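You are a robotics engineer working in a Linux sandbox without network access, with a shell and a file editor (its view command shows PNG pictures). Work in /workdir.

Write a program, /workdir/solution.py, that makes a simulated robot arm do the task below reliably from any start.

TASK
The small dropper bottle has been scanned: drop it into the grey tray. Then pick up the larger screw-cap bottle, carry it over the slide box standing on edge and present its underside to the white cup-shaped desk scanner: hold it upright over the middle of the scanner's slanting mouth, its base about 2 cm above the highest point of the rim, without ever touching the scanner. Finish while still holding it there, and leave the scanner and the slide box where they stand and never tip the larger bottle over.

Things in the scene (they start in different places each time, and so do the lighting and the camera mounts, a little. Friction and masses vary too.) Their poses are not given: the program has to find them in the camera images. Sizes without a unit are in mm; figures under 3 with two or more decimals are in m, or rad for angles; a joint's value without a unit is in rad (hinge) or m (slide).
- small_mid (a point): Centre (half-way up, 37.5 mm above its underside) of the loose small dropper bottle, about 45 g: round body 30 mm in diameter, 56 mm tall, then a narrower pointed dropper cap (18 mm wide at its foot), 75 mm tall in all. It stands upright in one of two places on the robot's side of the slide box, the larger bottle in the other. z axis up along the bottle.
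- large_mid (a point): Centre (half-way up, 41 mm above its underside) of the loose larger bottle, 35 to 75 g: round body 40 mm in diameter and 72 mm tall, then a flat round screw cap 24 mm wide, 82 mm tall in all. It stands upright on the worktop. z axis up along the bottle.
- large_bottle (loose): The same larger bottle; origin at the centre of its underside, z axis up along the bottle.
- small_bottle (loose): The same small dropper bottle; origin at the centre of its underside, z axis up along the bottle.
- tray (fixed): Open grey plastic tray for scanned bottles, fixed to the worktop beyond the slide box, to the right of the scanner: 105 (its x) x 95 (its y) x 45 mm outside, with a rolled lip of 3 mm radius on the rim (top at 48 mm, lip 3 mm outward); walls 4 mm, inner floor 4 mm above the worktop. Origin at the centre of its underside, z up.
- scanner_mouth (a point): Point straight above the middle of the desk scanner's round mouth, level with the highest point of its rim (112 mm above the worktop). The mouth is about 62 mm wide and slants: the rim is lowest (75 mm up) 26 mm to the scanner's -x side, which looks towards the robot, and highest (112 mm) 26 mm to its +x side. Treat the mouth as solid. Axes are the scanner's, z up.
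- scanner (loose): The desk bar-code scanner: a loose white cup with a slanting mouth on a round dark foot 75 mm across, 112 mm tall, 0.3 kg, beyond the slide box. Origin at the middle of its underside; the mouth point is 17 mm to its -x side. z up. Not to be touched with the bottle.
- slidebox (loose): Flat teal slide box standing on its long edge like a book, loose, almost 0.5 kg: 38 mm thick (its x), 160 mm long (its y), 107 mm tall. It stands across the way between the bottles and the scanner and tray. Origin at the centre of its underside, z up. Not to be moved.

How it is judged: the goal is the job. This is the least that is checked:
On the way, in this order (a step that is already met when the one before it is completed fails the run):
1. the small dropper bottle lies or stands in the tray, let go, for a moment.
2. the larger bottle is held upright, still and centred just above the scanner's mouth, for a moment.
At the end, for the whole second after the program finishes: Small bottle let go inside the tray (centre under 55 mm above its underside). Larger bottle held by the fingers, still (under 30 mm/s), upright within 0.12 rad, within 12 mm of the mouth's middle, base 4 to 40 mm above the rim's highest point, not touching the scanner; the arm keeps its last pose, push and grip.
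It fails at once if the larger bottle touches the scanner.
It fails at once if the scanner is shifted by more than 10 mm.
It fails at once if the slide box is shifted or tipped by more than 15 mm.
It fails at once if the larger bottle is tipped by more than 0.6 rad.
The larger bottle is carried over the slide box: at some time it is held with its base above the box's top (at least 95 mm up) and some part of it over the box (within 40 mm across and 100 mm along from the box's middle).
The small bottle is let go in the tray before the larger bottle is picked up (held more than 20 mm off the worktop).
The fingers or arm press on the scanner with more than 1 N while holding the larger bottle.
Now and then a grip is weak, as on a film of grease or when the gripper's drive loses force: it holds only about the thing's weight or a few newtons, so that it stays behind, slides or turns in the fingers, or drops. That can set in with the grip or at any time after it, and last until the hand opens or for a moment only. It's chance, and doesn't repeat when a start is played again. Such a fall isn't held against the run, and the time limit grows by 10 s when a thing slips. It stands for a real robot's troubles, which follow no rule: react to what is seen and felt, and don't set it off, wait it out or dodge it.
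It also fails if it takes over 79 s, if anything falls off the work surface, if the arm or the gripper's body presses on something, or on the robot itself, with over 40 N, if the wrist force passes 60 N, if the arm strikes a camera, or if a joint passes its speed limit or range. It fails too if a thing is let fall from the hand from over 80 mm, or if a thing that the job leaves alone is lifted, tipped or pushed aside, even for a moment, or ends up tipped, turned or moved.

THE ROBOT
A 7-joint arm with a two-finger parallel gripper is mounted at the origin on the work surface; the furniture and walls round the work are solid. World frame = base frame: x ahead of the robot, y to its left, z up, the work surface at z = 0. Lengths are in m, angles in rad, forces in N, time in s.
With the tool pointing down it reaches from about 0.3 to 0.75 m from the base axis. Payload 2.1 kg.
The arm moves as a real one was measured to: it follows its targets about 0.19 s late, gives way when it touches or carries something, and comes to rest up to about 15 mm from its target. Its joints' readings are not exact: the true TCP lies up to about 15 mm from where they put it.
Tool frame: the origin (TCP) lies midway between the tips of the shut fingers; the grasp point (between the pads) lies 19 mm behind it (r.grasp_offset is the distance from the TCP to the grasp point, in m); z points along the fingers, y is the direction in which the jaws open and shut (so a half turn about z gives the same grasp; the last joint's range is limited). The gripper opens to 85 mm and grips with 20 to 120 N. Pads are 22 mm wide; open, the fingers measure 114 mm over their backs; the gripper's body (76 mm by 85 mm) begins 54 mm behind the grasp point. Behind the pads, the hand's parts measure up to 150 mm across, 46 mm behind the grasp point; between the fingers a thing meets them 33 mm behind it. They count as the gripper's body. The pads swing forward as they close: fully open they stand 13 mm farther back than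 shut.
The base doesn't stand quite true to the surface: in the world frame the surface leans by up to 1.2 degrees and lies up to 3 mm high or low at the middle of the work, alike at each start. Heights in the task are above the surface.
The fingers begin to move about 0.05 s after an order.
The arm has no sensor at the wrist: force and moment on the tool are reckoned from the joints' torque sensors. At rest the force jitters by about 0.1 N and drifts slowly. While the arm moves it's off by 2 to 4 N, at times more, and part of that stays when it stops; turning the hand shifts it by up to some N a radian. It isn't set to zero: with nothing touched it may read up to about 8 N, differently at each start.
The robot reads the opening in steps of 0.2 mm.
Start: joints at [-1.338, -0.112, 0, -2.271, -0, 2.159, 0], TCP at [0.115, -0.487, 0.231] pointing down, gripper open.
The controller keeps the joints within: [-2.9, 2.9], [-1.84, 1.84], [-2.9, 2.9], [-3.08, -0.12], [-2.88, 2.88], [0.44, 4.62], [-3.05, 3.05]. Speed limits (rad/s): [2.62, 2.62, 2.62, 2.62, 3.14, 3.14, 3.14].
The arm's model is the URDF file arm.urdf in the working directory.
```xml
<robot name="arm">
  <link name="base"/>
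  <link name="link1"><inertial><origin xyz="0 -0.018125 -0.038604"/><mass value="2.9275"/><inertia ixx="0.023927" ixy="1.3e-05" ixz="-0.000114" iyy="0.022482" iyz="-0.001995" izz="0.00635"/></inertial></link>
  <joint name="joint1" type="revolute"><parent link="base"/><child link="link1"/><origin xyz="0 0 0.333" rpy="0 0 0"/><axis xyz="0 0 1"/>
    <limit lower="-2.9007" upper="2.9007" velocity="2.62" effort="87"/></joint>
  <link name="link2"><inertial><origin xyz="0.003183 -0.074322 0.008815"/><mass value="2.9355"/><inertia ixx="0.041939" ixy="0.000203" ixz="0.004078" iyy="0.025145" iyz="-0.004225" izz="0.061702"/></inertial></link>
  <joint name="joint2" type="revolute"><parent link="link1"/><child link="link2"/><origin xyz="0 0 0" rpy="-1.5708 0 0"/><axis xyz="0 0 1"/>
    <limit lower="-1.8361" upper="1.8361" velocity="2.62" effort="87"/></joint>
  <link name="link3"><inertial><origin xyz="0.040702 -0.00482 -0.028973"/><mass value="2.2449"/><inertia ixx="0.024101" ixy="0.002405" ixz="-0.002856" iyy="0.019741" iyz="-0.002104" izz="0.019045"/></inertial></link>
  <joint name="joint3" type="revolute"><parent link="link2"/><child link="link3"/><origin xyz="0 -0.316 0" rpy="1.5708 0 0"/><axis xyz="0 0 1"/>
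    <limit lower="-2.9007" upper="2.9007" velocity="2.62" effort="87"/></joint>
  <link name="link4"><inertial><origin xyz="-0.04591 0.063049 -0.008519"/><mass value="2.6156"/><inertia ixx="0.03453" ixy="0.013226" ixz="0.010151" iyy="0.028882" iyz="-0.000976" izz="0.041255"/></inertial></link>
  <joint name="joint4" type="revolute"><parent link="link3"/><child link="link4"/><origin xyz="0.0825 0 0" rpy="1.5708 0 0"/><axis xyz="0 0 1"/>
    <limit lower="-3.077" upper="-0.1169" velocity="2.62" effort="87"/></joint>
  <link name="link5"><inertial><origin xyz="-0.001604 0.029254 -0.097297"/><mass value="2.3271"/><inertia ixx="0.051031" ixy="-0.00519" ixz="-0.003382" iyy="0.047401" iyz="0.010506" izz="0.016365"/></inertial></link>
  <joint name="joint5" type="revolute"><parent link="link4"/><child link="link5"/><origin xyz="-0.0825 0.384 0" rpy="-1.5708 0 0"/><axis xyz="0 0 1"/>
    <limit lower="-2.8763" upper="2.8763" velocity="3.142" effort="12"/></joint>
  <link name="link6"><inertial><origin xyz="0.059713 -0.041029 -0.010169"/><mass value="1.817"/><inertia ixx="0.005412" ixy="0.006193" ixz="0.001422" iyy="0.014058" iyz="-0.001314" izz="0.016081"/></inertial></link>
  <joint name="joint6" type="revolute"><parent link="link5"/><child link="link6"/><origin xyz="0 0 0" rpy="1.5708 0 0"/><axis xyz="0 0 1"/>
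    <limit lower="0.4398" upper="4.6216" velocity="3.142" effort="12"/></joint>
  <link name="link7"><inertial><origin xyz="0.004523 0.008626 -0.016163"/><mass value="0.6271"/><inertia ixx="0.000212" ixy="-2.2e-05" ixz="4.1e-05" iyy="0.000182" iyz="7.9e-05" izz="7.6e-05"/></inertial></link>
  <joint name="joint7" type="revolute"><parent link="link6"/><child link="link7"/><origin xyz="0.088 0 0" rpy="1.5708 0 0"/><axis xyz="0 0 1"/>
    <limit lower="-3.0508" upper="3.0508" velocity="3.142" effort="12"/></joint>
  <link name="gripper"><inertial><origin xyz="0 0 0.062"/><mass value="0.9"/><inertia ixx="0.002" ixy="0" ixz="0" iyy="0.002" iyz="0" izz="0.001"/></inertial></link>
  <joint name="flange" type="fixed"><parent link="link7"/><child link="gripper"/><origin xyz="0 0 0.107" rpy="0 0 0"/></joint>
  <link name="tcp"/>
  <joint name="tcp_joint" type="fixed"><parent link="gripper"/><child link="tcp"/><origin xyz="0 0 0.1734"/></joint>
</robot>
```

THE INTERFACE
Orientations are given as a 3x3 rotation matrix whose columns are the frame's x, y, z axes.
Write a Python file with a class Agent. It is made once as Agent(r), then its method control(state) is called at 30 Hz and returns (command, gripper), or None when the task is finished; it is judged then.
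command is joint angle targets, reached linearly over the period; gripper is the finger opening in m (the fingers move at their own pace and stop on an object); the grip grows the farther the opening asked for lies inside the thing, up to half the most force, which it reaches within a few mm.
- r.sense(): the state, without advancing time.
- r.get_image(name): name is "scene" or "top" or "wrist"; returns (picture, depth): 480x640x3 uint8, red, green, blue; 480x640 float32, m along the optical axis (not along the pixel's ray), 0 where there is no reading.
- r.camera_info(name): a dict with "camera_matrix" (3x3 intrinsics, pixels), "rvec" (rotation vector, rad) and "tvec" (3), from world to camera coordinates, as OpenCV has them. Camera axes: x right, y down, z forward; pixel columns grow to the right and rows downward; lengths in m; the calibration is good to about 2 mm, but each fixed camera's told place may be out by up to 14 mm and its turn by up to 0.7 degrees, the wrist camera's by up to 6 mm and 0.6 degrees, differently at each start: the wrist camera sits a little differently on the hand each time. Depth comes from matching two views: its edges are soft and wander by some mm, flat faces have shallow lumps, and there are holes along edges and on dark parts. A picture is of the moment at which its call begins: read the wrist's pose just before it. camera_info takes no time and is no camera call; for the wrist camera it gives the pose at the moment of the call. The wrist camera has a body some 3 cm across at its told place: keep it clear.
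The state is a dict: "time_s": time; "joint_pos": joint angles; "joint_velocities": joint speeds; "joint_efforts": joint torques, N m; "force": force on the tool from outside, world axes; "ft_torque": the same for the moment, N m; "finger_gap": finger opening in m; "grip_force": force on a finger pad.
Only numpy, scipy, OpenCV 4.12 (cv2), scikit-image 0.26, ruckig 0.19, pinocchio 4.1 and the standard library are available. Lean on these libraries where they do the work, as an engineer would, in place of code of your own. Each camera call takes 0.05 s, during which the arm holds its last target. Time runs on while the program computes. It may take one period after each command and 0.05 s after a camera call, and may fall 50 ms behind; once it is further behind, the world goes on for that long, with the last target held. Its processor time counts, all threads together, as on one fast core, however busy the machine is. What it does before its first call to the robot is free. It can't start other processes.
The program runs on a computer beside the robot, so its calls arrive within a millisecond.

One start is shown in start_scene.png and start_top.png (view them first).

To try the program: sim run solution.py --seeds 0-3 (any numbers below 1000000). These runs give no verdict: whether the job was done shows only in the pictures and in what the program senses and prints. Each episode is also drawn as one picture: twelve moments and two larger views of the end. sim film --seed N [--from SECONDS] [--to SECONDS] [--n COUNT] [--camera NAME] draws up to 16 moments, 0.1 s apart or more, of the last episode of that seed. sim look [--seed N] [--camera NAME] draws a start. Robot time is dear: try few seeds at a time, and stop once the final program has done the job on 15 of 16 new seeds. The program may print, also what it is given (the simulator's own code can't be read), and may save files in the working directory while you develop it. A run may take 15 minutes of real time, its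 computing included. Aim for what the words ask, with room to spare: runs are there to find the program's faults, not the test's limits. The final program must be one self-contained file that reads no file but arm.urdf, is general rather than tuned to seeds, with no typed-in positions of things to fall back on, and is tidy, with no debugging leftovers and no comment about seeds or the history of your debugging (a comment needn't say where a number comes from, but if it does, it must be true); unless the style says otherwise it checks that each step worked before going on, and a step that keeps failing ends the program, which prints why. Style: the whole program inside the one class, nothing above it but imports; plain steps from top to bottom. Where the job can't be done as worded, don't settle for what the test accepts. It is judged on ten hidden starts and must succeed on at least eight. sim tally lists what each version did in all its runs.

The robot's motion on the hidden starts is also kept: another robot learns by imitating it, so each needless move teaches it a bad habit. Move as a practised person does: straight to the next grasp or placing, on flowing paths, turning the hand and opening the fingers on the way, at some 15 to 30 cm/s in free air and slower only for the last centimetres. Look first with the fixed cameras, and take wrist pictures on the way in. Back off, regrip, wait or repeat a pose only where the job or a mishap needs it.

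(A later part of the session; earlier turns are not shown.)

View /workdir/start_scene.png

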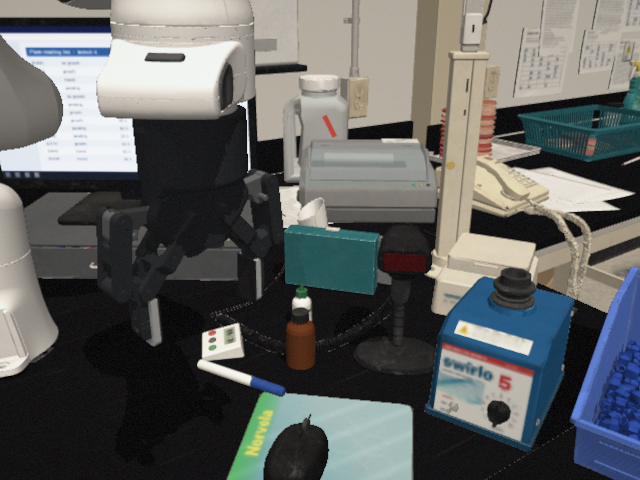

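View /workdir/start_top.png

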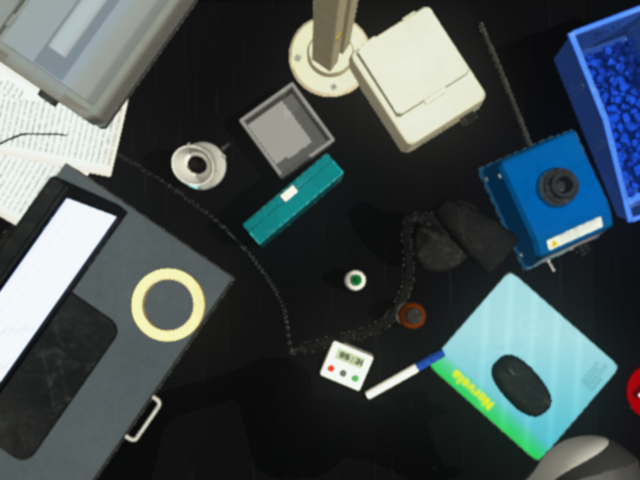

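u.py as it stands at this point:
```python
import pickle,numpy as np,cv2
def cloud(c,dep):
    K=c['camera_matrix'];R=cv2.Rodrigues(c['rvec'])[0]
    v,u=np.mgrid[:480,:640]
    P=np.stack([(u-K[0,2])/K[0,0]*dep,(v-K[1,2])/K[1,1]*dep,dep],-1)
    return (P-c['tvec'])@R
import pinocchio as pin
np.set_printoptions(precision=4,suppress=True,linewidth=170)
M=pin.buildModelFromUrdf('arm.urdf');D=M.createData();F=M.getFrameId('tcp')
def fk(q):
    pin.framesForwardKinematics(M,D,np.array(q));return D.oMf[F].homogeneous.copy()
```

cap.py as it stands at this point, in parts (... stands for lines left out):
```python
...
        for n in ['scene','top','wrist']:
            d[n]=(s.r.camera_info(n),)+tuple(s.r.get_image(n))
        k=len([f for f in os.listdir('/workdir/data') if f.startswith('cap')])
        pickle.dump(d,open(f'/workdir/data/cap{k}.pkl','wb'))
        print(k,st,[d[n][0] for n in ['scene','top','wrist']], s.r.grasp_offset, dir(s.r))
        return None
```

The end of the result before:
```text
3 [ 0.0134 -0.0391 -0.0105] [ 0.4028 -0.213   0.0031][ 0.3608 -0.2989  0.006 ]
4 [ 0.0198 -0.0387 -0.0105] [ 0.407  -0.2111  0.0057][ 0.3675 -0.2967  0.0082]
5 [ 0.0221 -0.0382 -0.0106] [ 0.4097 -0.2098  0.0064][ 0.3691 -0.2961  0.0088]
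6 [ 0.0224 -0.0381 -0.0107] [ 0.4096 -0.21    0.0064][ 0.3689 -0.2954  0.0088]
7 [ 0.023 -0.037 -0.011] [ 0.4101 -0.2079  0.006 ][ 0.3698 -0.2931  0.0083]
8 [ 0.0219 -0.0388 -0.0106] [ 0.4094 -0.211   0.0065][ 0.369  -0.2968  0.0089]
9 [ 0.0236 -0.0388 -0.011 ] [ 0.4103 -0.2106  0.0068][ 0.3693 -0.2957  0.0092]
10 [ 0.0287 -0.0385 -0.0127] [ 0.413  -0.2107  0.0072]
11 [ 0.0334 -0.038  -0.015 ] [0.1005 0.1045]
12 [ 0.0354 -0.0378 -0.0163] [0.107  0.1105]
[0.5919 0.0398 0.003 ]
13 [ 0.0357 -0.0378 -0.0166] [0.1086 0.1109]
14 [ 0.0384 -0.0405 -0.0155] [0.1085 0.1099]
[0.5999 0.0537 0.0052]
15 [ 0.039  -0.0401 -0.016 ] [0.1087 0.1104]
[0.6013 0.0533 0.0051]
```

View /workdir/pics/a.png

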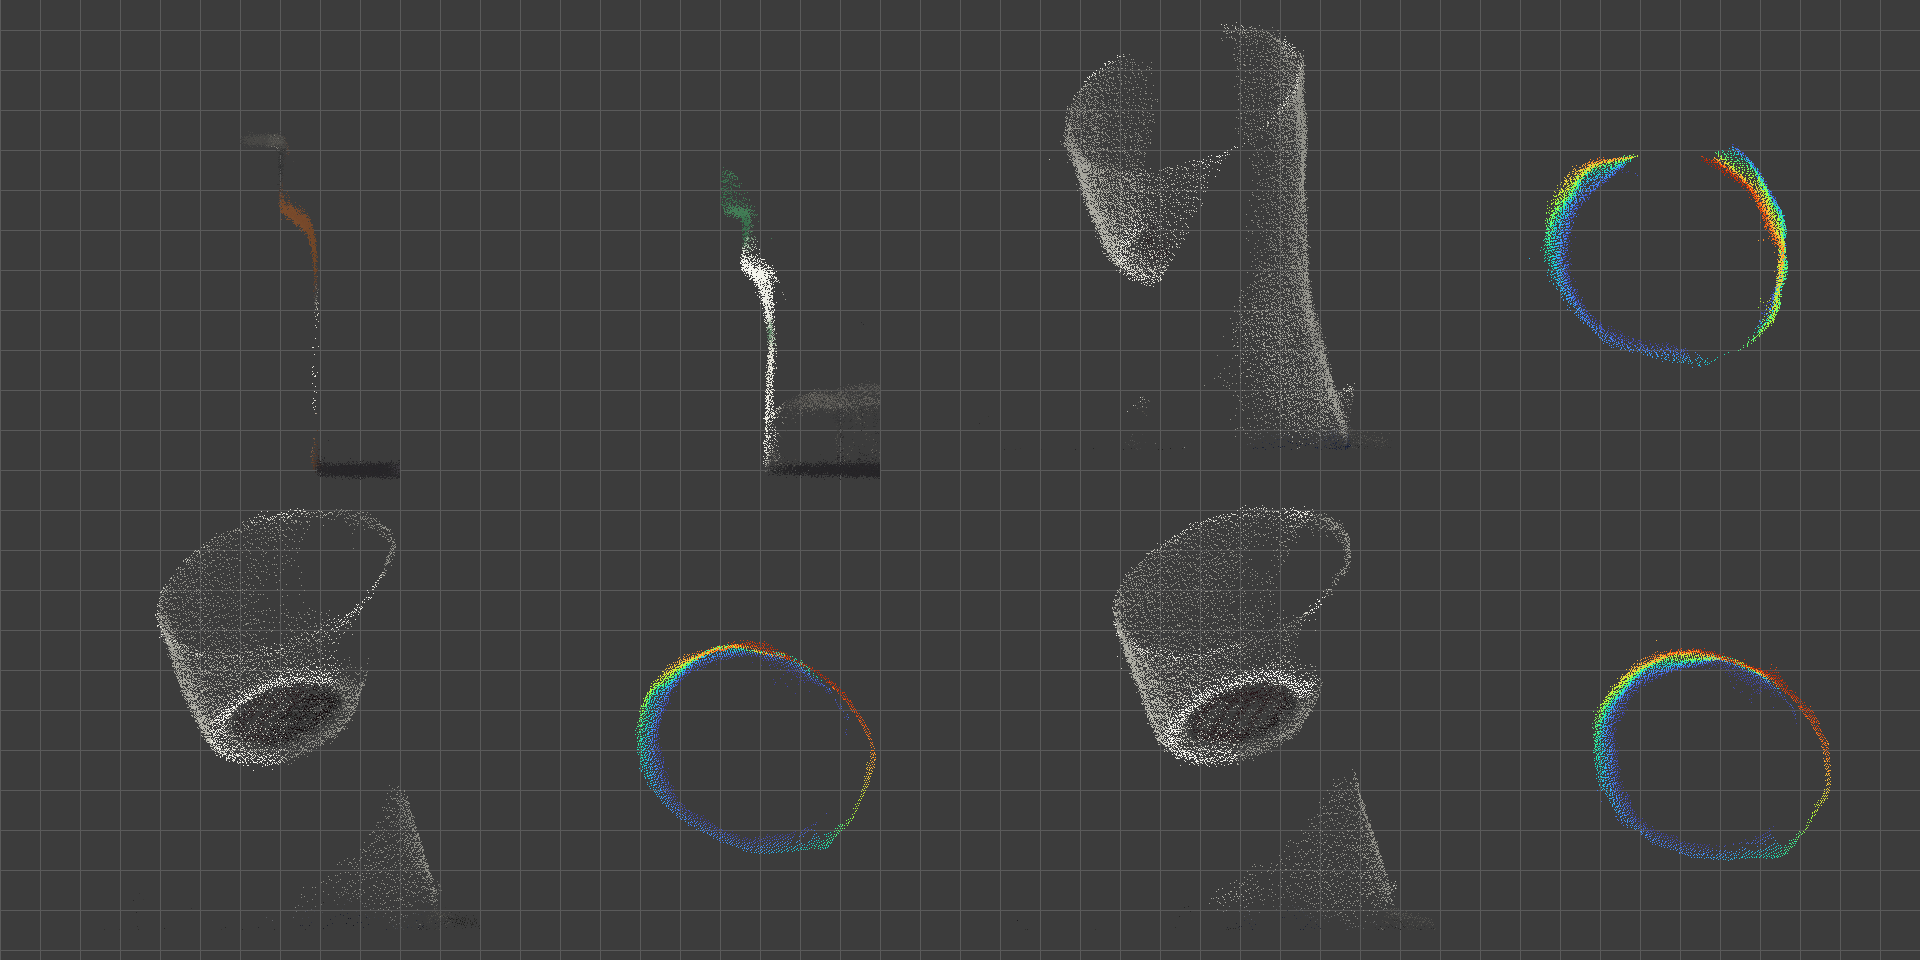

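```bash
cd /workdir; cat > solution.py <<'E'
from collections import deque
from types import SimpleNamespace

import cv2
import numpy as np
import pinocchio as pin
from scipy import ndimage
from scipy.optimize import least_squares
from scipy.spatial import cKDTree


class Agent:
    """Drops the dropper bottle in the tray, then holds the larger bottle over the scanner.

    The top camera gives a rough map. Wrist pictures taken on the way in give each target
    in the arm's own frame, which cancels the errors of that camera and of the joint readings.

    A pose is [x, y, z, yaw, lean (rotation vector, hand frame), swivel]: x, y, z is the grasp
    point and swivel is joint 3, which swings the elbow. A motion is a sum of overlapping
    minimum-jerk strokes, so corners are rounded and corrections blend in without a stop.
    A hold is a bottle's (base, axis) in the hand frame, whose origin is the grasp point.
    """

    class Mishap(Exception):
        """A step did not work."""

    ATTEMPTS = 5
    UP = np.array([0.0, 0.0, 1.0])

    BOX_TOP = 0.107
    TRAY_SIZE = np.array([0.105, 0.095])
    TRAY_RIM = 0.047
    TRAY_FLOOR = 0.004
    SCANNER_TOP = 0.112
    SCAN_GAP = 0.020
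    HEADROOM = 0.035

    LAG = 0.21
    FRICTION = np.array([0.009, 0.012, 0.009, 0.012, 0.017, 0.016, 0.016])
    LOWER = np.array([-2.9, -1.84, -2.9, -3.08, -2.88, 0.44, -3.05]) + 0.08
    UPPER = np.array([2.9, 1.84, 2.9, -0.12, 2.88, 4.62, 3.05]) - 0.08

    # Spheres (x, y, z, radius) that cover the hand, in its frame, and the forearm, in link 5's.
    HAND = np.array([[0, s * y, z, radius] for s in (-1, 1) for y, z, radius in
                     [(0.034, 0.002, 0.012), (0.042, -0.028, 0.016), (0.052, -0.055, 0.020),
                      (0.044, -0.080, 0.022)]]
                    + [[0, 0, -0.095, 0.044], [0, 0, -0.135, 0.044], [-0.065, -0.011, -0.125, 0.025],
                       [0.035, 0.035, -0.190, 0.042], [0, 0, -0.200, 0.050], [0, 0, -0.270, 0.055]])
    FOREARM = np.array([[0, 0, 0, 0.055], [0, 0.075, 0, 0.058], [0, 0.085, -0.08, 0.040],
                        [0, 0.06, -0.15, 0.045], [0, 0, -0.23, 0.060]])

    # The map's cells: CELLS x CELLS squares of side CELL, starting at CORNER.
    CELL, CELLS = 0.005, 220
    CORNER = np.array([-0.1, -0.65])
    LEVELS = np.arange(0.015, 0.5, 0.015)

    def __init__(self, r):
        self.r = r
        self.model = pin.buildModelFromUrdf("arm.urdf")
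        self.data = self.model.createData()
        self.tcp = self.model.getFrameId("tcp")

        self.small = self.make_bottle(
            "dropper bottle", width=0.030, height=0.075, grasp=0.045, colour=((58, 90, 35), (82, 255, 255)),
            patch=(1.0e-4, 7e-4), profile=[(0, 0), (14.5, 0), (14.5, 44), (13, 49), (8, 53), (8, 64),
                                           (4, 66), (2, 75), (0, 75)])
        self.large = self.make_bottle(
            "larger bottle", width=0.040, height=0.082, grasp=0.056, colour=((7, 130, 30), (20, 255, 255)),
            patch=(3e-4, 45e-4), profile=[(0, 0), (19.5, 0), (19.5, 56), (17.5, 62), (11, 66), (11.5, 82),
                                          (0, 82)])
        turn = np.linspace(0, 2 * np.pi, 36, endpoint=False)
        self.mouth_rim = np.c_[0.026 * np.cos(turn), 0.030 * np.sin(turn), 0.0925 + 0.018 * np.cos(turn)]
        ray = np.c_[np.cos(turn), np.sin(turn)]
        self.tray_rim = np.c_[ray / np.abs(ray).max(1, keepdims=True) * self.TRAY_SIZE / 2,
                              np.full(len(turn), self.TRAY_RIM)]

        self.mount_error = np.zeros(3)
        self.map_offset = np.zeros(3)
        self.normal = self.UP
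        self.hold = None
        self.strokes = []
        self.history = deque(maxlen=20)
        self.trim = np.zeros(7)
        self.steps = self.job()

    def control(self, state):
        self.state = state
        try:
            return next(self.steps, None)
        except self.Mishap as why:
            print(f"Stopped: {why}")
            return None

    # ------------------------------------------------------------------ the job

    def job(self):
        self.take_over_arm()
        self.survey()
        self.calibrate_wrist_camera()
        yield from self.handle(self.small, self.drop_in_tray)
        yield from self.handle(self.large, self.present)

    def handle(self, bottle, deliver):
        """Pick the bottle and deliver it, starting afresh after a mishap."""
        for attempt in range(self.ATTEMPTS):
            try:
                if attempt:
                    yield from self.recover(bottle)
                yield from self.pick(bottle)
                yield from deliver(bottle)
                return
            except self.Mishap as why:
                print(f"{self.now():.1f} s, {bottle.name}: {why}")
                self.halt()
        raise self.Mishap(f"the {bottle.name} was not delivered in {self.ATTEMPTS} attempts")

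    def pick(self, bottle):
        """Reach down over the bottle, steering by wrist pictures, and grip it."""
        hold, yaws = self.choose_grasp(bottle)
        goal, bow = self.plan(lambda yaw: self.pose_for(bottle.base, bottle.axis, hold, yaw), yaws,
                              cruise=self.SCANNER_TOP + 0.05, ignore=bottle)
        _, arrival = self.travel(goal, bow, cruise=self.SCANNER_TOP + 0.05)
        yield from self.follow(arrival - 0.8)
        self.opening = bottle.width + 0.034
        seen = False
        for moment in (arrival - 0.45, arrival - 0.15, arrival + 0.15):
            yield from self.follow(moment)
            view = yield from self.wrist_view()
            if self.sight_bottle(view, bottle, [(bottle.base, bottle.axis)]):
                seen = True
                self.steer(self.pose_for(bottle.base, bottle.axis, hold, goal[3]))
        if not seen:
            raise self.Mishap("not seen under the hand")
        yield from self.settle(0.003)

        self.opening = bottle.width - 0.012
        deadline = self.now() + 0.7
        while self.state["grip_force"] < 30 and self.now() < deadline:
            yield from self.tick()
        yield from self.follow(self.now() + 0.08)
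        self.gripped_gap = self.state["finger_gap"]
        if abs(self.gripped_gap - bottle.width) > 0.005 or self.state["grip_force"] < 15:
            raise self.Mishap("no firm grip")
        place, turn = self.hand_frame(self.state["joint_pos"])
        self.hold = self.first_hold = ((bottle.base - place) @ turn, bottle.axis @ turn)

        if bottle is self.large and bottle.axis[2] < 0.8:
            yield from self.put_down(bottle)
            yield from self.pick(bottle)

    def drop_in_tray(self, bottle):
        """Carry the bottle over the slide box, let it go low in the tray and see that it is there."""
        def release_pose(yaw):
            base, axis = self.hold
            middle = base + axis * bottle.height / 2
            height = max(self.TRAY_FLOOR + 0.014 + self.overhang(bottle), 0.06)
            return self.pose_for(self.tray.base + self.normal * height, self.normal,
                                 (middle * [1, 1, 0], -self.UP), yaw)

        self.tray.base = self.tray.on_map + self.map_offset
        cruise = self.BOX_TOP + self.HEADROOM + self.overhang(bottle)
        goal, bow = self.plan(release_pose, self.any_yaw(), cruise, ignore=bottle)
        _, arrival = self.travel(goal, bow, cruise)
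        yield from self.carry(bottle, arrival - 0.3)
        seen = False
        for moment in (arrival - 0.1, arrival + 0.25):
            yield from self.follow(moment)
            view = yield from self.wrist_view()
            self.check_hold(view, bottle, may_shift=True)
            if self.sight_rim(view, self.tray, self.tray_rim):
                seen = True
                self.map_offset = self.tray.base - self.tray.on_map
                self.steer(release_pose(goal[3]))
        if not seen:
            raise self.Mishap("the tray is not seen under the hand")
        yield from self.settle(0.006)

        yield from self.let_go(bottle.width + 0.016)
        rise = self.cruise_z(self.SCANNER_TOP + 0.05) - self.goal[2]
        self.add_stroke(np.r_[0, 0, rise, np.zeros(5)], self.now(), self.duration(rise))
        yield from self.follow(self.now() + 0.45)
        view = yield from self.wrist_view()
        if not self.in_tray(view, bottle):
            raise self.Mishap("not seen in the tray")

    def present(self, bottle):
        """Carry the bottle over the slide box and hold it above the middle of the scanner's mouth."""
        def scan_pose(yaw):
            return self.pose_for(self.scan_point(), self.normal, self.hold, yaw)

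        cruise = self.SCANNER_TOP + self.HEADROOM + self.overhang(bottle)
        goal, bow = self.plan(scan_pose, self.any_yaw(), cruise, ignore=bottle, over_box=True)
        _, arrival = self.travel(goal, bow, cruise)
        yield from self.carry(bottle, arrival - 0.3)
        good_views = 0
        for look in range(16):
            yield from self.follow(arrival + 0.35 * look)
            view = yield from self.wrist_view()
            self.check_hold(view, bottle)
            if not self.sight_rim(view, self.scanner, self.mouth_rim):
                continue
            miss = view.place + view.turn @ self.hold[0] - self.scan_point()
            tilt = np.linalg.norm(np.cross(view.turn @ self.hold[1], self.normal))
            if np.linalg.norm(miss) < 0.004 and tilt < 0.05:
                good_views += 1
                if good_views >= 2 and self.speed() < 0.005:
                    return
            else:
                good_views = 0
                self.steer(scan_pose(goal[3]))
        raise self.Mishap("could not be centred over the scanner")

    def scan_point(self):
        return self.scanner.base + self.normal * (self.SCANNER_TOP + self.SCAN_GAP)

    def carry(self, bottle, until):
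        """Follow the path, watching the bottle in the hand."""
        moment = self.now() + 0.55
        while moment < until:
            yield from self.follow(moment)
            view = yield from self.wrist_view()
            self.check_hold(view, bottle)
            moment += 0.4

    def let_go(self, opening):
        self.hold, self.opening = None, opening
        deadline = self.now() + 0.6
        while self.state["finger_gap"] < opening - 0.005 and self.now() < deadline:
            yield from self.tick()

    # ------------------------------------------------------------------ after a mishap

    def recover(self, bottle):
        raise self.Mishap("todo")
        yield

    def choose_grasp(self, bottle):
        """The hold to aim for and the yaws of the hand that give it."""
        return (self.UP * bottle.grasp, -self.UP), self.any_yaw()

    # ------------------------------------------------------------------ seeing with the top camera

    def survey(self):
        """Find every thing of the job in the top picture and map the obstacles' heights."""
        view = self.view("top", step=1)
        teal = cv2.inRange(view.hsv, (82, 130, 45), (100, 255, 255)) > 0
        patch = self.largest_patch(view, teal & (np.abs(view.height - self.BOX_TOP) < 0.03), (3e-3, 9e-3))
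        if patch is None:
            raise self.Mishap("the slide box is not seen")
        middle, sides, angle = cv2.minAreaRect(view.points[patch][:, :2].astype(np.float32))
        angle = np.radians(angle) + (sides[0] > sides[1]) * np.pi / 2
        across = np.array([np.cos(angle), np.sin(angle)])
        self.box = SimpleNamespace(middle=np.array(middle), across=across * np.sign(across @ middle))

        for bottle in (self.small, self.large):
            spot = self.spot_bottle(view, bottle, lowest=0.035)
            if spot is None:
                raise self.Mishap(f"the {bottle.name} is not seen")
            bottle.on_map = np.r_[spot[:2], 0]
            bottle.base, bottle.axis = bottle.on_map, self.UP

        pale = cv2.inRange(view.hsv, (0, 0, 60), (180, 70, 255)) > 0
        low = ~view.valid | (view.height < 0.06)
        self.tray = self.match_outline(
            view, "tray", pale & low, self.TRAY_RIM, np.radians(np.arange(0, 180, 6)),
            lambda x, y: np.maximum(np.abs(x) - self.TRAY_SIZE[0] / 2, np.abs(y) - self.TRAY_SIZE[1] / 2) - 0.003)
        self.scanner = self.match_outline(
            view, "scanner", pale & (~view.valid | (view.height > 0.02)), 0.08, [0.0],
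            lambda x, y: np.hypot(x, y) - 0.036)
        self.scanner.yaw = None

        hand = self.hand_frame(self.state["joint_pos"])[0]
        keep = view.valid & (np.linalg.norm(view.points[..., :2] - hand[:2], axis=-1) > 0.2)
        cells = self.cell_of(view.points[keep])
        self.heights = np.zeros((self.CELLS, self.CELLS), np.float32)
        np.maximum.at(self.heights, cells, view.height[keep].astype(np.float32))
        self.heights = cv2.medianBlur(self.heights, 3)
        self.heights[self.cells_near(self.scanner.on_map, 0.038)] = self.SCANNER_TOP
        for bottle in (self.small, self.large):
            self.heights[self.cells_near(bottle.on_map, 0.03)] = 0

    def match_outline(self, view, name, mask, height, yaws, outside):
        """Find a pale outline on the dark worktop just beyond the slide box.

        outside(x, y) is the signed distance from the outline, in the thing's own frame.
        """
        pitch, half = 0.002, 42
        centre = self.box.middle + 0.11 * self.box.across
        steps = np.arange(-105, 106) * pitch
        xy = centre + np.stack(np.meshgrid(steps, steps, indexing="ij"), -1)
        z = xy @ view.plane[:2] + view.plane[2] + height
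        pixels = (np.dstack([xy, z]) @ view.to_camera.T + view.camera["tvec"]) @ view.camera["camera_matrix"].T
        pixels = (pixels[..., :2] / pixels[..., 2:]).astype(np.float32)
        plan = cv2.remap(mask.astype(np.float32), pixels, None, cv2.INTER_LINEAR)
        xy = xy[half:-half, half:-half]
        beyond = (xy - self.box.middle) @ self.box.across > 0.04
        x, y = np.mgrid[-half:half + 1, -half:half + 1] * pitch
        best = (0.45, None, None)
        for yaw in yaws:
            distance = outside(np.cos(yaw) * x + np.sin(yaw) * y, np.cos(yaw) * y - np.sin(yaw) * x)
            edge, surround = np.abs(distance + 0.004) < 0.004, np.abs(distance - 0.006) < 0.004
            template = (edge / edge.sum() - surround / surround.sum()).astype(np.float32)
            score = cv2.matchTemplate(plan, template, cv2.TM_CCORR) * beyond
            if score.max() > best[0]:
                best = (score.max(), xy[np.unravel_index(score.argmax(), score.shape)], yaw)
        if best[1] is None:
            raise self.Mishap(f"the {name} is not seen")
        return SimpleNamespace(on_map=np.r_[best[1], 0], base=np.r_[best[1], 0], yaw=best[2], score=best[0])

    # ------------------------------------------------------------------ seeing, any camera

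    def view(self, name, step):
        """Take a picture; give each pixel's colour, place and height above the worktop."""
        place, turn = self.hand_frame(self.r.sense()["joint_pos"])
        camera = self.r.camera_info(name)
        picture, depth = self.r.get_image(name)
        valid = depth > 0
        if name == "wrist":
            kernel = np.ones((3, 3), np.uint8)
            valid &= cv2.dilate(depth, kernel) - cv2.erode(np.where(valid, depth, np.float32(9)), kernel) < 0.008
        depth, valid = depth[::step, ::step], valid[::step, ::step]
        (fx, _, cx), (_, fy, cy), _ = camera["camera_matrix"]
        rows, columns = np.ogrid[:480:step, :640:step]
        to_camera = cv2.Rodrigues(camera["rvec"])[0]
        points = (np.dstack([(columns - cx) / fx * depth, (rows - cy) / fy * depth, depth])
                  - camera["tvec"]).reshape(-1, 3) @ to_camera
        points = points.reshape(*depth.shape, 3) - (turn @ self.mount_error if name == "wrist" else 0)
        hsv = cv2.cvtColor(np.ascontiguousarray(picture[::step, ::step]), cv2.COLOR_RGB2HSV)
        plane = self.fit_worktop(points[valid & (hsv[..., 2] < 100) & (np.abs(points[..., 2]) < 0.05)])
        normal = np.r_[-plane[:2], 1] / np.linalg.norm(np.r_[plane[:2], 1])
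        height = points @ normal - plane[2] * normal[2]
        return SimpleNamespace(points=points, valid=valid, hsv=hsv, height=height, plane=plane, normal=normal,
                               area=(depth * step / fx) ** 2, camera=camera, to_camera=to_camera,
                               place=place, turn=turn)

    def fit_worktop(self, points):
        """The plane z = a x + b y + c through most of the dark, low points."""
        if len(points) < 300:
            raise self.Mishap("the worktop is not seen")
        points = points[::1 + len(points) // 2000]
        terms = np.c_[points[:, :2], np.ones(len(points))]
        trios = np.random.default_rng(0).integers(len(points), size=(60, 3))
        planes = (np.linalg.pinv(terms[trios]) @ points[trios, 2:])[..., 0]
        planes = planes[np.hypot(planes[:, 0], planes[:, 1]).argsort()[:45]]
        plane = planes[(np.abs(terms @ planes.T - points[:, 2:]) < 0.002).sum(0).argmax()]
        for tolerance in (0.004, 0.003, 0.003):
            flat = np.abs(terms @ plane - points[:, 2]) < tolerance
            plane = np.linalg.lstsq(terms[flat], points[flat, 2], rcond=None)[0]
        return plane

    @staticmethod
    def largest_patch(view, mask, limits):
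        """The pixels of the largest connected patch whose area in m^2 is within the limits."""
        mask = mask & view.valid
        count, labels = cv2.connectedComponents(cv2.dilate(mask.astype(np.uint8), np.ones((3, 3), np.uint8)))
        areas = np.bincount(labels[mask], view.area[mask], count)
        areas[(areas < limits[0]) | (areas > limits[1])] = 0
        return mask & (labels == areas.argmax()) if areas.any() else None

    def spot_bottle(self, view, bottle, lowest, within=True):
        """The middle of the bottle's coloured part (green cap or brown body), or None."""
        mask = (cv2.inRange(view.hsv, *bottle.colour) > 0) & (view.height > lowest) & (view.height < 0.1)
        patch = self.largest_patch(view, mask & within, bottle.patch)
        return None if patch is None else view.points[patch].mean(0)

    # ------------------------------------------------------------------ seeing with the wrist camera

    def wrist_view(self):
        # The target stands still during a camera call, so it first runs ahead by half of one.
        yield from self.tick(lead=0.025)
        return self.view("wrist", step=2)

    def calibrate_wrist_camera(self):
        """Measure the camera's mounting error from where it sees the open pads."""
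        view = self.view("wrist", step=1)
        x, y, z = ((view.points[view.valid & (view.height > 0.15)] - view.place) @ view.turn).T
        pads = [(np.abs(z + 0.015) < 0.01) & (np.abs(x) < 0.025)
                & (np.abs(side * y - self.state["finger_gap"] / 2) < 0.015) for side in (-1, 1)]
        if min(pad.sum() for pad in pads) < 100:
            raise self.Mishap("the wrist camera does not see the fingers")
        front = np.mean([np.percentile(x[pad], 5) for pad in pads])
        middle = np.mean([np.median(y[pad & (x > front + 0.006)]) for pad in pads])
        self.mount_error = np.array([front + 0.011, middle, 0])

    @staticmethod
    def make_bottle(name, profile, **facts):
        """Tabulate the signed distance from the bottle's outline, given as (radius, height) in mm."""
        outline = np.float32([(-radius, height) for radius, height in profile[-2:0:-1]] + profile)
        table = [[-cv2.pointPolygonTest(outline, (radius, height - 60), True) for height in range(200)]
                 for radius in range(100)]
        return SimpleNamespace(name=name, distance=np.array(table) / 1000, **facts)

    @staticmethod
    def fit_bottle(points, bottle, base, axis, moves, turns):
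        """Fit the bottle to the points by moving it along `moves` and swinging its axis towards `turns`.

        Returns its base, its axis and the share of the points that lie on it.
        """
        points = points[::1 + len(points) // 400]
        moves, turns = np.reshape(moves, (-1, 3)), np.reshape(turns, (-1, 3))

        def placed(change):
            new_axis = axis + 25 * change[len(moves):] @ turns
            new_axis = new_axis / np.linalg.norm(new_axis)
            return base + change[:len(moves)] @ moves + (axis - new_axis) * bottle.height / 2, new_axis

        def distances(change):
            new_base, new_axis = placed(change)
            along = (points - new_base) @ new_axis
            radius = np.linalg.norm(points - new_base - along[:, None] * new_axis, axis=1)
            return ndimage.map_coordinates(bottle.distance, [radius * 1000, along * 1000 + 60], order=1,
                                           mode="nearest")

        change = np.zeros(len(moves) + len(turns))
        for scale in (0.005, 0.0015):
            change = least_squares(distances, change, loss="cauchy", f_scale=scale, x_scale=0.005,
                                   ftol=1e-3, gtol=1e-12, max_nfev=12).x
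        return *placed(change), np.mean(np.abs(distances(change)) < 0.0025)

    def sight_bottle(self, view, bottle, guesses):
        """Measure where the bottle is on the worktop; False if it is not seen."""
        near = np.linalg.norm(view.points[..., :2] - bottle.base[:2], axis=-1) < 0.075
        spot = self.spot_bottle(view, bottle, 0.035, near)
        if spot is None:
            return False
        foot = spot - view.normal * (spot @ view.normal - view.plane[2] * view.normal[2])
        near = np.linalg.norm(view.points[..., :2] - spot[:2], axis=-1) < 0.035
        points = view.points[view.valid & near & (view.height > 0.025) & (view.height < 0.087)]
        flat = np.cross(view.normal, np.eye(3)[:2])
        base, axis, share = self.fit_bottle(points, bottle, foot, view.normal, flat, [])
        if share < 0.6:
            return False
        bottle.base, bottle.axis, self.normal = base, axis, view.normal
        self.map_offset = base - bottle.on_map
        return True

    def sight_rim(self, view, thing, rim):
        """Measure where the tray or the scanner's mouth is by laying its rim on the points seen."""
        reach = np.linalg.norm(rim[:, :2], axis=1).max() + 0.03
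        feet = view.points[..., :2] - view.height[..., None] * view.normal[:2]
        keep = (view.valid & (view.height > rim[:, 2].min() - 0.006) & (view.height < rim[:, 2].max() + 0.006)
                & (view.hsv[..., 1] < 110) & (np.linalg.norm(feet - thing.base[:2], axis=-1) < reach))
        if keep.sum() < 60:
            return False
        points = np.c_[feet[keep], view.height[keep]]
        tree = cKDTree(points[::1 + len(points) // 2500])
        centre, yaw = thing.base[:2], thing.yaw or 0.0
        first_turns = np.arange(12) * np.pi / 6 if thing.yaw is None else np.zeros(1)
        for pitch, count, turns in ((0.006, 4, first_turns), (0.002, 2, np.arange(-2, 3) * 0.1),
                                    (0.001, 1, np.arange(-1, 2) * 0.04)):
            shifts = np.mgrid[-count:count + 1, -count:count + 1].reshape(2, -1).T * pitch
            rims = np.array([rim @ pin.exp3(self.UP * (yaw + turn)).T for turn in turns])
            tries = rims[:, None] + np.c_[centre + shifts, np.zeros(len(shifts))][:, None]
            limit = 0.003 + pitch / 2
            gaps = np.minimum(tree.query(tries, distance_upper_bound=limit)[0], limit)
            i, j = np.unravel_index(gaps.sum(-1).argmin(), gaps.shape[:2])
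            centre, yaw = centre + shifts[j], yaw + turns[i]
        thing.share = np.mean(gaps[i, j] < 0.003)
        if thing.share < 0.35:
            return False
        thing.base, thing.yaw = np.r_[centre, centre @ view.plane[:2] + view.plane[2]], yaw
        self.normal = view.normal
        return True

    def in_tray(self, view, bottle):
        """Whether something of the bottle's size rests inside the tray's walls."""
        inside = (view.points - self.tray.base) @ pin.exp3(self.UP * self.tray.yaw)
        inside = (np.abs(inside[..., :2]) < self.TRAY_SIZE / 2 - 0.01).all(-1)
        white = (view.hsv[..., 1] < 70) & (view.hsv[..., 2] > 70)
        mask = view.valid & inside & white & (view.height > 0.016) & (view.height < 0.06)
        return view.area[mask].sum() > 2e-4

    def check_hold(self, view, bottle, may_shift=False):
        """Measure how the bottle sits in the hand; a Mishap if it is gone or has moved too far."""
        points = (view.points[view.valid & (view.height > 0.006)] - view.place) @ view.turn
        base, axis = self.hold
        keep = ((np.abs(points[:, 1]) < self.state["finger_gap"] / 2 - 0.003) & (points[:, 2] > -0.028)
                & (np.linalg.norm(points - base - axis * bottle.height / 2, axis=1) < 0.055))
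        if keep.sum() < 100:
            raise self.Mishap("not in the hand")
        base, axis, share = self.fit_bottle(points[keep], bottle, base, axis, np.eye(3),
                                            np.cross(axis, [0, 1, 0]))
        self.share = share
        if share < 0.5:
            raise self.Mishap("not in the hand as it was gripped")
        self.hold = (base, axis)
        slid = abs((base - self.first_hold[0]) @ axis)
        turned = np.linalg.norm(axis - self.first_hold[1])
        if not may_shift and (slid > 0.010 or turned > 0.2):
            raise self.Mishap(f"slid {slid * 1000:.0f} mm and turned {turned:.2f} rad in the fingers")

    def overhang(self, bottle):
        """How far the held bottle, or else the fingertips, reach below the grasp point."""
        base, axis = self.hold
        ends = max(base[2], base[2] + axis[2] * bottle.height)
        return max(ends + bottle.width / 2 * np.hypot(*axis[:2]), self.r.grasp_offset)

    # ------------------------------------------------------------------ planning

    def cell_of(self, points):
        cells = np.clip(np.round((points[..., :2] - self.CORNER) / self.CELL), 0, self.CELLS - 1).astype(int)
        return cells[..., 0], cells[..., 1]

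    def cells_near(self, point, radius):
        x, y = np.ogrid[:self.CELLS, :self.CELLS]
        return np.hypot(x * self.CELL + self.CORNER[0] - point[0], y * self.CELL + self.CORNER[1] - point[1]) < radius

    def clearance_map(self, ignore):
        """For each cell and level, the level distance to the nearest obstacle that is as tall."""
        heights = self.heights.copy()
        if ignore is self.small:
            heights[self.cells_near(self.large.on_map, self.large.width / 2)] = self.large.height
        return np.dstack([cv2.distanceTransform((heights < level - 0.005).astype(np.uint8), cv2.DIST_L2, 5)
                          for level in self.LEVELS]) * np.float32(self.CELL)

    def crowding(self, clearances, centres, radii, wanted):
        """A cost that grows as spheres come nearer to the obstacles than wanted."""
        centres = centres - self.map_offset
        above = np.maximum(centres[..., 2:] - self.LEVELS, 0).astype(np.float32)
        gaps = np.sqrt((clearances[self.cell_of(centres)] ** 2 + above ** 2).min(-1)) - radii
        return (np.maximum(wanted - gaps, 0) / 0.01) ** 2

    def any_yaw(self):
        return self.goal[3] + np.radians(np.arange(-135, 136, 15))

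    def plan(self, pose_at, yaws, cruise, ignore, over_box=False):
        """Choose the end pose (yaw and swivel) and the path's sideways bow: clear, with least turning."""
        clearances = self.clearance_map(ignore)
        start, goals = self.goal, np.array([pose_at(yaw) for yaw in yaws])
        hands = np.array([self.HAND[:, :3] @ self.rotation(goal).T for goal in goals])
        costs = self.crowding(clearances, goals[:, None, :3] + hands, self.HAND[:, 3], 0.03).sum(-1)
        costs += self.crowding(clearances, goals[:, None, :3] + hands + 0.05 * self.UP, self.HAND[:, 3], 0.03).sum(-1)
        costs += np.abs(goals[:, 3] - start[3])
        for goal in goals[costs.argsort()]:
            options = []
            for swivel in np.arange(-1.2, 1.21, 0.2):
                q = self.joints_along(start, np.r_[goal[:7], swivel])
                if q is not None:
                    link = self.data.oMi[5]
                    centres = self.FOREARM[:, :3] @ link.rotation.T + link.translation
                    cost = self.crowding(clearances, centres, self.FOREARM[:, 3], 0.045).sum()
                    options.append((cost + np.abs(q - self.joints)[[0, 2, 4]].sum() + 0.3 * abs(swivel), swivel))
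            if options:
                goal[7] = min(options)[1]
                break
        else:
            raise self.Mishap("out of the arm's reach")

        share = np.linspace(0.1, 0.9, 9)[:, None]
        path = start + share * (goal - start)
        path[:, 2] = self.cruise_z(cruise)
        hands = np.array([self.HAND[:, :3] @ self.rotation(pose).T for pose in path])
        side = np.cross(self.UP, goal[:3] - start[:3])
        options = []
        for bow in np.outer(np.linspace(-0.2, 0.2, 9), side):
            line = path[:, :3] + 4 * share * (1 - share) * bow
            cost = self.crowding(clearances, line[:, None] + hands, self.HAND[:, 3], 0.04).sum(-1).max()
            if over_box:
                from_box = np.linalg.norm(line[:, :2] - self.map_offset[:2] - self.box.middle, axis=1).min()
                cost += (max(from_box - 0.045, 0) / 0.01) ** 2
            options.append((cost + 20 * np.linalg.norm(bow), tuple(bow)))
        return goal, np.array(min(options)[1])

    def joints_along(self, start, goal):
        """The joints at the goal, if the arm can follow the line to it smoothly within its limits."""
        q = self.joints
        for share in (0.25, 0.5, 0.75, 1):
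            previous, (q, error) = q, self.solve(start + share * (goal - start), q)
            if error > 0.002 or np.abs(q - previous).max() > 1 or (q < self.LOWER).any() or (q > self.UPPER).any():
                return None
        return q

    def cruise_z(self, height):
        return height + self.map_offset[2]

    def pose_for(self, point, direction, hold, yaw):
        """The pose near this yaw that puts the hold's base at the point and its axis along the direction."""
        pose = np.r_[np.zeros(3), yaw, np.zeros(3), self.goal[7]]
        swing = pin.Quaternion.FromTwoVectors(hold[1], direction @ self.rotation(pose))
        pose[4:7] = pin.log3(swing.matrix())
        pose[:3] = point - self.rotation(pose) @ hold[0]
        return pose

    # ------------------------------------------------------------------ moving

    def now(self):
        return self.state["time_s"]

    def take_over_arm(self):
        self.joints = self.command = self.state["joint_pos"].copy()
        place, turn = self.hand_frame(self.joints)
        self.goal = np.r_[place, np.arctan2(turn[1, 0], turn[0, 0]), np.zeros(3), self.joints[2]]
        self.opening = self.state["finger_gap"]
        self.rest_force = self.state["force"].copy()

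    @staticmethod
    def rotation(pose):
        c, s = np.cos(pose[3]), np.sin(pose[3])
        return np.array([[c, s, 0], [s, -c, 0], [0, 0, -1]]) @ pin.exp3(pose[4:7])

    def hand_frame(self, q):
        pin.framesForwardKinematics(self.model, self.data, q)
        frame = self.data.oMf[self.tcp]
        return frame.translation - self.r.grasp_offset * frame.rotation[:, 2], frame.rotation.copy()

    def solve(self, pose, q):
        """Inverse kinematics from q, with joint 3 given; returns the joints and the error left."""
        turn = self.rotation(pose)
        tip = pose[:3] + self.r.grasp_offset * turn[:, 2]
        q, free = np.r_[q[:2], pose[7], q[3:]], [0, 1, 3, 4, 5, 6]
        for _ in range(8):
            jacobian = pin.computeFrameJacobian(self.model, self.data, q, self.tcp, pin.LOCAL_WORLD_ALIGNED)[:, free]
            frame = self.data.oMf[self.tcp]
            error = np.concatenate([tip - frame.translation, pin.log3(turn @ frame.rotation.T)])
            if error @ error < 1e-9:
                break
            q[free] += np.linalg.solve(jacobian.T @ jacobian + 1e-4 * np.eye(6), jacobian.T @ error)
        return q, np.linalg.norm(error)

    @staticmethod
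    def duration(distance, angle=0.0):
        return 0.45 + max(abs(distance) / 0.22, abs(angle) / 1.1)

    @staticmethod
    def progress(u):
        u = np.clip(u, 0, 1)
        return u ** 3 * (10 - 15 * u + 6 * u * u)

    def time_share(self, progress):
        """The share of a stroke's time at which it has made this much progress."""
        u = np.linspace(0, 1, 51)
        return np.interp(progress, self.progress(u), u)

    def add_stroke(self, change, start, duration, bow=np.zeros(3)):
        self.goal = self.goal + change
        self.strokes.append((change, np.r_[bow, np.zeros(5)], start, duration))

    def target(self, time):
        pose = self.goal.copy()
        for change, bow, start, duration in self.strokes:
            done = self.progress((time - start) / duration)
            pose += (1 - done) * (4 * done * bow - change)
        return pose

    def travel(self, goal, bow, cruise):
        """Rise, cross and sink to the goal in one flowing move; returns when the crossing starts and ends."""
        self.state = self.r.sense()
        upward = np.r_[self.UP, np.zeros(5)]
        crossing = (goal - self.goal) * (1 - upward)
        start = self.now()
        rise = self.cruise_z(cruise) - self.goal[2]
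        if rise > 0.003:
            self.add_stroke(upward * rise, start, self.duration(rise))
            start += self.duration(rise) * self.time_share(1 - 0.085 / max(rise, 0.085))
        angle = max(abs(crossing[3]), 1.5 * np.linalg.norm(crossing[4:7]), abs(crossing[7]))
        duration = self.duration(np.linalg.norm(crossing[:2]), angle)
        self.add_stroke(crossing, start, duration, bow)
        sink = self.goal[2] - goal[2]
        overlap = self.duration(sink) * self.time_share(1 - 0.065 / max(sink, 0.075))
        self.add_stroke(-upward * sink, start + duration - overlap, self.duration(sink))
        return start, start + duration

    def steer(self, goal):
        """Blend a corrected goal into the move under way."""
        change = goal - self.goal
        self.add_stroke(change, self.r.sense()["time_s"], self.duration(np.linalg.norm(change[:3]) / 2))

    def halt(self):
        self.goal, self.strokes = self.target(self.now()), []

    def speed(self):
        jacobian = pin.computeFrameJacobian(self.model, self.data, self.state["joint_pos"], self.tcp)
        return np.linalg.norm(jacobian[:3] @ self.state["joint_velocities"])

    def settle(self, tolerance):
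        """Follow the strokes to their end and on until the hand has caught up."""
        end = max(start + duration for _, _, start, duration in self.strokes)
        yield from self.follow(end - 0.1)
        while np.linalg.norm(self.hand_frame(self.state["joint_pos"])[0] - self.goal[:3]) > tolerance:
            if self.now() > end + 2:
                raise self.Mishap("the hand does not reach its goal")
            yield from self.tick()

    def follow(self, until):
        while self.now() < until:
            yield from self.tick()

    def tick(self, lead=0.0):
        """Send one command, then check the grip and the force on the hand."""
        self.state = self.r.sense()
        time, q = self.now(), self.state["joint_pos"]
        self.joints = self.solve(self.target(time + lead), self.joints)[0]

        # Joint friction makes the arm stop short: push through most of it and trim away the rest.
        self.history.append(np.r_[time + lead, self.joints])
        past = np.array(self.history).T
        error = np.array([np.interp(time - self.LAG, past[0], joint) for joint in past[1:]]) - q
        self.trim = np.clip(self.trim + 0.1 * np.clip(error, -0.008, 0.008), -0.03, 0.03)
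        wanted = self.joints + self.trim + self.FRICTION * np.tanh((self.joints - q) / 0.005)
        self.command = self.command + np.clip(wanted - self.command, -0.09, 0.09)
        yield self.command, self.opening

        if np.linalg.norm(self.state["force"] - self.rest_force) > 22:
            raise self.Mishap("the hand met something")
        if self.hold is not None and (self.state["grip_force"] < 10
                                      or self.state["finger_gap"] < self.gripped_gap - 0.004):
            raise self.Mishap("the grip gave way")
E
python - <<'E'
import re
s=open('/workdir/solution.py').read()
s=s.replace("""        rise = self.cruise_z(self.SCANNER_TOP + 0.05) - self.goal[2]
        self.add_stroke(np.r_[0, 0, rise, np.zeros(5)], self.now(), self.duration(rise))
        yield from self.follow(self.now() + 0.45)
        view = yield from self.wrist_view()
        if not self.in_tray(view, bottle):
            raise self.Mishap("not seen in the tray")
""","""        rise = self.cruise_z(self.SCANNER_TOP + 0.05) - self.goal[2]
        self.add_stroke(np.r_[0, 0, rise, np.zeros(5)], self.now(), self.duration(rise))
        yield from self.follow(self.now() + 0.5)
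        view = yield from self.wrist_view()
        if not self.in_tray(view, bottle):
            raise self.Mishap("not seen in the tray")
""")
s=s.replace("""        self.tray.base = self.tray.on_map + self.map_offset
        cruise""","""        for thing in (self.tray, self.large):
            thing.base = thing.on_map + self.map_offset
        cruise""")
s=s.replace("""                self.map_offset = self.tray.base - self.tray.on_map
""","""                self.map_offset = self.tray.base - self.tray.on_map
                self.scanner.base = self.scanner.on_map + self.map_offset
""")
open('/workdir/solution.py','w').write(s)
E
cat > off.py <<'E'
from u import *
from solution import Agent
import time
class R:
    grasp_offset=.0187
    def __init__(s,d):s.d=d
    def sense(s):return s.d['st']
    def camera_info(s,n):return s.d[n][0]
    def get_image(s,n):return s.d[n][1:]
if __name__=='__main__':
  for k in range(6):
    d=pickle.load(open(f'data/cap{k}.pkl','rb'));a=Agent(R(d));a.state=d['st'];a.take_over_arm()
    t=time.process_time();a.survey();t1=time.process_time();a.calibrate_wrist_camera();t2=time.process_time()
    print(k,f'{t1-t:.3f} {t2-t1:.3f}',a.mount_error,a.small.base,a.large.base,a.tray,a.scanner,a.box)
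    for nm,b,pt,h,cr,ob in(('small',a.small,a.small.base,.045,.162,0),('tray',a.small,a.tray.base+[0,0,.018],.045,.187,0),('large',a.large,a.large.base,.056,.162,0),('scan',a.large,a.scanner.base+[0,0,.132],.056,.2,1)):
        t=time.process_time();g,bow=a.plan(lambda y:a.pose_for(pt,a.UP,(a.UP*h,-a.UP),y),a.any_yaw(),cr,b,ob);t=time.process_time()-t
        a.joints=a.joints_along(a.goal,g);a.goal=g;L=a.data.oMi[5]
        C=a.clearance_map(b);f=lambda c,r:1000*(.2-.01*np.sqrt(a.crowding(C,c,r,.2)))
        print('   ',nm,f'{t:.3f}',g[[3,7]],bow,a.joints,f(a.FOREARM[:,:3]@L.rotation.T+L.translation,a.FOREARM[:,3]).min().round(),f(g[:3]+a.HAND[:,:3]@a.rotation(g).T,a.HAND[:,3]).round())
E
OMP_NUM_THREADS=1 python off.py
```

```text
0 0.092 0.020 [ 0.005  -0.0004  0.    ] [ 0.3731 -0.2753  0.    ] [ 0.406  -0.1679  0.    ] namespace(on_map=array([ 0.6316, -0.0792,  0.    ]), base=array([ 0.6316, -0.0792,  0.    ]), yaw=np.float64(0.4188790204786391), score=np.float32(0.8834897)) namespace(on_map=array([0.5796, 0.0408, 0.    ]), base=array([0.5796, 0.0408, 0.    ]), yaw=None, score=np.float32(0.84399426)) namespace(middle=array([ 0.5205, -0.0898]), across=array([0.8097, 0.5869]))
    small 0.024 [-1.3379 -0.    ] [-0.  0.  0.] [-0.6357  0.2076 -0.     -2.5206 -0.      2.7282  0.7022] 147.0 [16. 42. 36. 41. 34. 54. 74. 85. 37. 37. 78. 48. 45. 90.]
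    tray 0.021 [-1.8615 -0.    ] [-0.  0.  0.] [-0.1248  0.5451 -0.     -1.881  -0.      2.4261  1.7367] 87.0 [25. 47. 36. 41. 24. 33. 30. 46. 48. 61. 80. 94. 55. 50.]
    large 0.022 [-1.8615 -0.    ] [ 0. -0.  0.] [-0.3922  0.1257 -0.     -2.6023 -0.      2.728   1.4693] 183.0 [ 27.  54.  74.  78.  38.  64.  81. 105.  88.  97.  74. 120. 105. 139.]
    scan 0.021 [-1.8615  1.2   ] [-0.  0.  0.] [-1.0365  0.4856  1.2    -2.0278 -0.5441  2.1436  2.2985] 31.0 [ 69.  95. 119. 141.  69.  83.  77.  77.  94.  95.  96. 101.  89.  89.]
1 0.080 0.019 [-0.0001 -0.0001  0.    ] [ 0.3895 -0.1937  0.    ] [ 0.3565 -0.2983  0.    ] namespace(on_map=array([ 0.6271, -0.0984,  0.    ]), base=array([ 0.6271, -0.0984,  0.    ]), yaw=np.float64(0.8377580409572782), score=np.float32(0.8992459)) namespace(on_map=array([0.5891, 0.0236, 0.    ]), base=array([0.5891, 0.0236, 0.    ]), yaw=None, score=np.float32(0.69046414)) namespace(middle=array([ 0.5135, -0.1021]), across=array([0.6694, 0.7429]))
    small 0.023 [-1.3379 -0.    ] [-0.  0.  0.] [-0.4615  0.1496 -0.     -2.6142 -0.      2.7637  0.8764] 171.0 [ 51.  64.  68.  82.  34.  49.  61.  69.  68.  90.  87.  84.  93. 125.]
    tray 0.021 [-1.8615 -0.    ] [-0.  0.  0.] [-0.1556  0.5407 -0.     -1.8888 -0.      2.4295  1.7059] 93.0 [22. 41. 26. 31. 22. 26. 24. 41. 41. 51. 75. 85. 45. 40.]
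    large 0.021 [-1.3379 -0.    ] [-0.01    0.0135 -0.    ] [-0.6968  0.1795 -0.     -2.5188 -0.      2.6983  0.6411] 156.0 [ 27.  45.  36.  35.  30.  51.  75.  83.  37.  38. 105.  54.  54. 101.]
    scan 0.021 [-1.3379  1.2   ] [-0.  0.  0.] [-1.0497  0.531   1.2    -1.991  -0.5852  2.1168  1.7669] 28.0 [ 69.  95. 119. 141.  69.  95. 115. 109. 104. 104.  76. 129. 101.  99.]
2 0.077 0.016 [ 0.0036 -0.0018  0.    ] [ 0.3644 -0.2842  0.    ] [ 0.4099 -0.1971  0.    ] namespace(on_map=array([ 0.6336, -0.0774,  0.    ]), base=array([ 0.6336, -0.0774,  0.    ]), yaw=np.float64(0.7330382858376184), score=np.float32(0.9161422)) namespace(on_map=array([0.5876, 0.0486, 0.    ]), base=array([0.5876, 0.0486, 0.    ]), yaw=None, score=np.float32(0.7910204)) namespace(middle=array([ 0.5286, -0.0952]), across=array([0.8271, 0.5621]))
    small 0.021 [-1.3379 -0.    ] [-0.  0.  0.] [-0.6623  0.2044 -0.     -2.5258 -0.      2.7302  0.6756] 147.0 [16. 37. 37. 38. 37. 57. 72. 87. 37. 37. 77. 47. 45. 90.]
    tray 0.020 [-1.8615 -0.    ] [-0.  0.  0.] [-0.1215  0.5495 -0.     -1.8734 -0.      2.4229  1.74  ] 86.0 [22. 45. 40. 45. 21. 35. 31. 41. 55. 62. 82. 92. 56. 51.]
    large 0.020 [-1.8615 -0.    ] [ 0. -0.  0.] [-0.4482  0.1584 -0.     -2.5519 -0.      2.7102  1.4134] 178.0 [ 50.  58.  69.  69.  30.  55.  80. 100.  78.  78.  88.  97.  88. 125.]
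    scan 0.020 [-1.8615  1.2   ] [-0.  0.  0.] [-1.0072  0.5313  1.2    -1.9908 -0.5854  2.1167  2.333 ] 21.0 [ 69.  95. 119. 141.  69.  79.  68.  73.  86.  86.  91.  92.  84.  84.]
3 0.077 0.017 [0.0027 0.0043 0.    ] [ 0.3201 -0.262   0.    ] [ 0.3917 -0.1501  0.    ] namespace(on_map=array([ 0.6156, -0.0657,  0.    ]), base=array([ 0.6156, -0.0657,  0.    ]), yaw=np.float64(0.5235987755982988), score=np.float32(0.85077834)) namespace(on_map=array([0.5776, 0.0303, 0.    ]), base=array([0.5776, 0.0303, 0.    ]), yaw=None, score=np.float32(0.7316401)) namespace(middle=array([ 0.507 , -0.0736]), across=array([0.7871, 0.6169]))
    small 0.025 [-2.1233 -0.    ] [-0.  0.  0.] [-0.6859  0.1061 -0.     -2.6824 -0.      2.7885  1.4374] 172.0 [ 28.  50.  36.  41.  34.  51.  69.  93.  65.  65.  81. 105.  70. 107.]
    tray 0.023 [-1.8615 -0.    ] [-0.  0.  0.] [-0.1064  0.5026 -0.     -1.9549 -0.      2.4575  1.7551] 87.0 [24. 46. 36. 38. 25. 31. 26. 41. 40. 59. 67. 91. 53. 49.]
    large 0.021 [-1.8615 -0.    ] [ 0. -0.  0.] [-0.3661  0.0832 -0.     -2.6663 -0.      2.7495  1.4954] 187.0 [ 78.  79.  71.  78.  55.  66.  83. 107.  84. 103.  72. 117. 115. 147.]
    scan 0.020 [-1.8615  1.2   ] [-0.  0.  0.] [-1.0594  0.4712  1.2    -2.039  -0.5308  2.1518  2.2731] 39.0 [ 69.  95. 119. 139.  69.  95. 100.  99. 116. 118. 113. 123. 114. 113.]
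4 0.084 0.018 [-0.0041 -0.0012  0.    ] [ 0.3897 -0.1698  0.    ] [ 0.3527 -0.2876  0.    ] namespace(on_map=array([ 0.6265, -0.0804,  0.    ]), base=array([ 0.6265, -0.0804,  0.    ]), yaw=np.float64(0.6283185307179586), score=np.float32(0.8891387)) namespace(on_map=array([0.5565, 0.0316, 0.    ]), base=array([0.5565, 0.0316, 0.    ]), yaw=None, score=np.float32(0.82582223)) namespace(middle=array([ 0.5081, -0.0846]), across=array([0.7846, 0.6199]))
    small 0.022 [-1.3379 -0.    ] [-0.  0.  0.] [-0.4109  0.1295 -0.     -2.6459 -0.      2.7754  0.927 ] 177.0 [ 76.  69.  61.  69.  30.  48.  67.  81.  80. 102.  90.  95. 108. 137.]
    tray 0.020 [-1.8615 -0.    ] [-0.  0.  0.] [-0.1276  0.5329 -0.     -1.9024 -0.      2.4352  1.7339] 88.0 [21. 45. 36. 38. 28. 35. 33. 46. 58. 60. 85. 87. 54. 49.]
    large 0.020 [-1.3379 -0.    ] [ 0. -0.  0.] [-0.6841  0.1589 -0.     -2.5511 -0.      2.71    0.6538] 153.0 [ 27.  41.  35.  39.  40.  60.  78.  83.  33.  33. 107.  56.  48.  97.]
    scan 0.020 [-1.3379  1.2   ] [-0.  0.  0.] [-1.0921  0.3454  1.2    -2.128  -0.4061  2.2164  1.6779] 24.0 [ 69.  95. 119. 125.  69.  95. 107. 107.  84.  87.  52. 122.  84.  85.]
5 0.081 0.020 [-0.0009  0.0001  0.    ] [ 0.3256 -0.2711  0.    ] [ 0.3907 -0.1779  0.    ] namespace(on_map=array([ 0.6194, -0.0901,  0.    ]), base=array([ 0.6194, -0.0901,  0.    ]), yaw=np.float64(0.6283185307179586), score=np.float32(0.8367896)) namespace(on_map=array([0.5734, 0.0539, 0.    ]), base=array([0.5734, 0.0539, 0.    ]), yaw=None, score=np.float32(0.8720737)) namespace(middle=array([ 0.4977, -0.084 ]), across=array([0.7063, 0.7079]))
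    small 0.023 [-2.1233 -0.    ] [-0.  0.  0.] [-0.6944  0.1266 -0.     -2.6505 -0.      2.7771  1.4289] 161.0 [ 28.  40.  26.  31.  22.  48.  65.  88.  54.  54.  74.  95.  62. 101.]
    tray 0.021 [-1.8615 -0.    ] [-0.  0.  0.] [-0.1445  0.519  -0.     -1.9265 -0.      2.4455  1.717 ] 98.0 [21. 35. 26. 32. 21. 26. 28. 38. 51. 51. 88. 89. 45. 40.]
    large 0.020 [-1.8615 -0.    ] [ 0. -0.  0.] [-0.4272  0.1044 -0.     -2.6346 -0.      2.739   1.4343] 180.0 [ 61.  71.  79.  83.  51.  64.  81. 105.  84.  86.  74. 105.  94. 130.]
    scan 0.021 [-1.8615  1.2   ] [-0.  0.  0.] [-1.0229  0.4572  1.2    -2.0496 -0.5175  2.1596  2.3068] 12.0 [ 69.  95. 119. 141.  69.  81.  68.  73.  86.  88.  99.  88.  83.  80.]
/workdir/solution.py:522: RuntimeWarning: overflow encountered in square
  gaps = np.sqrt((clearances[self.cell_of(centres)] ** 2 + above ** 2).min(-1)) - radii
```

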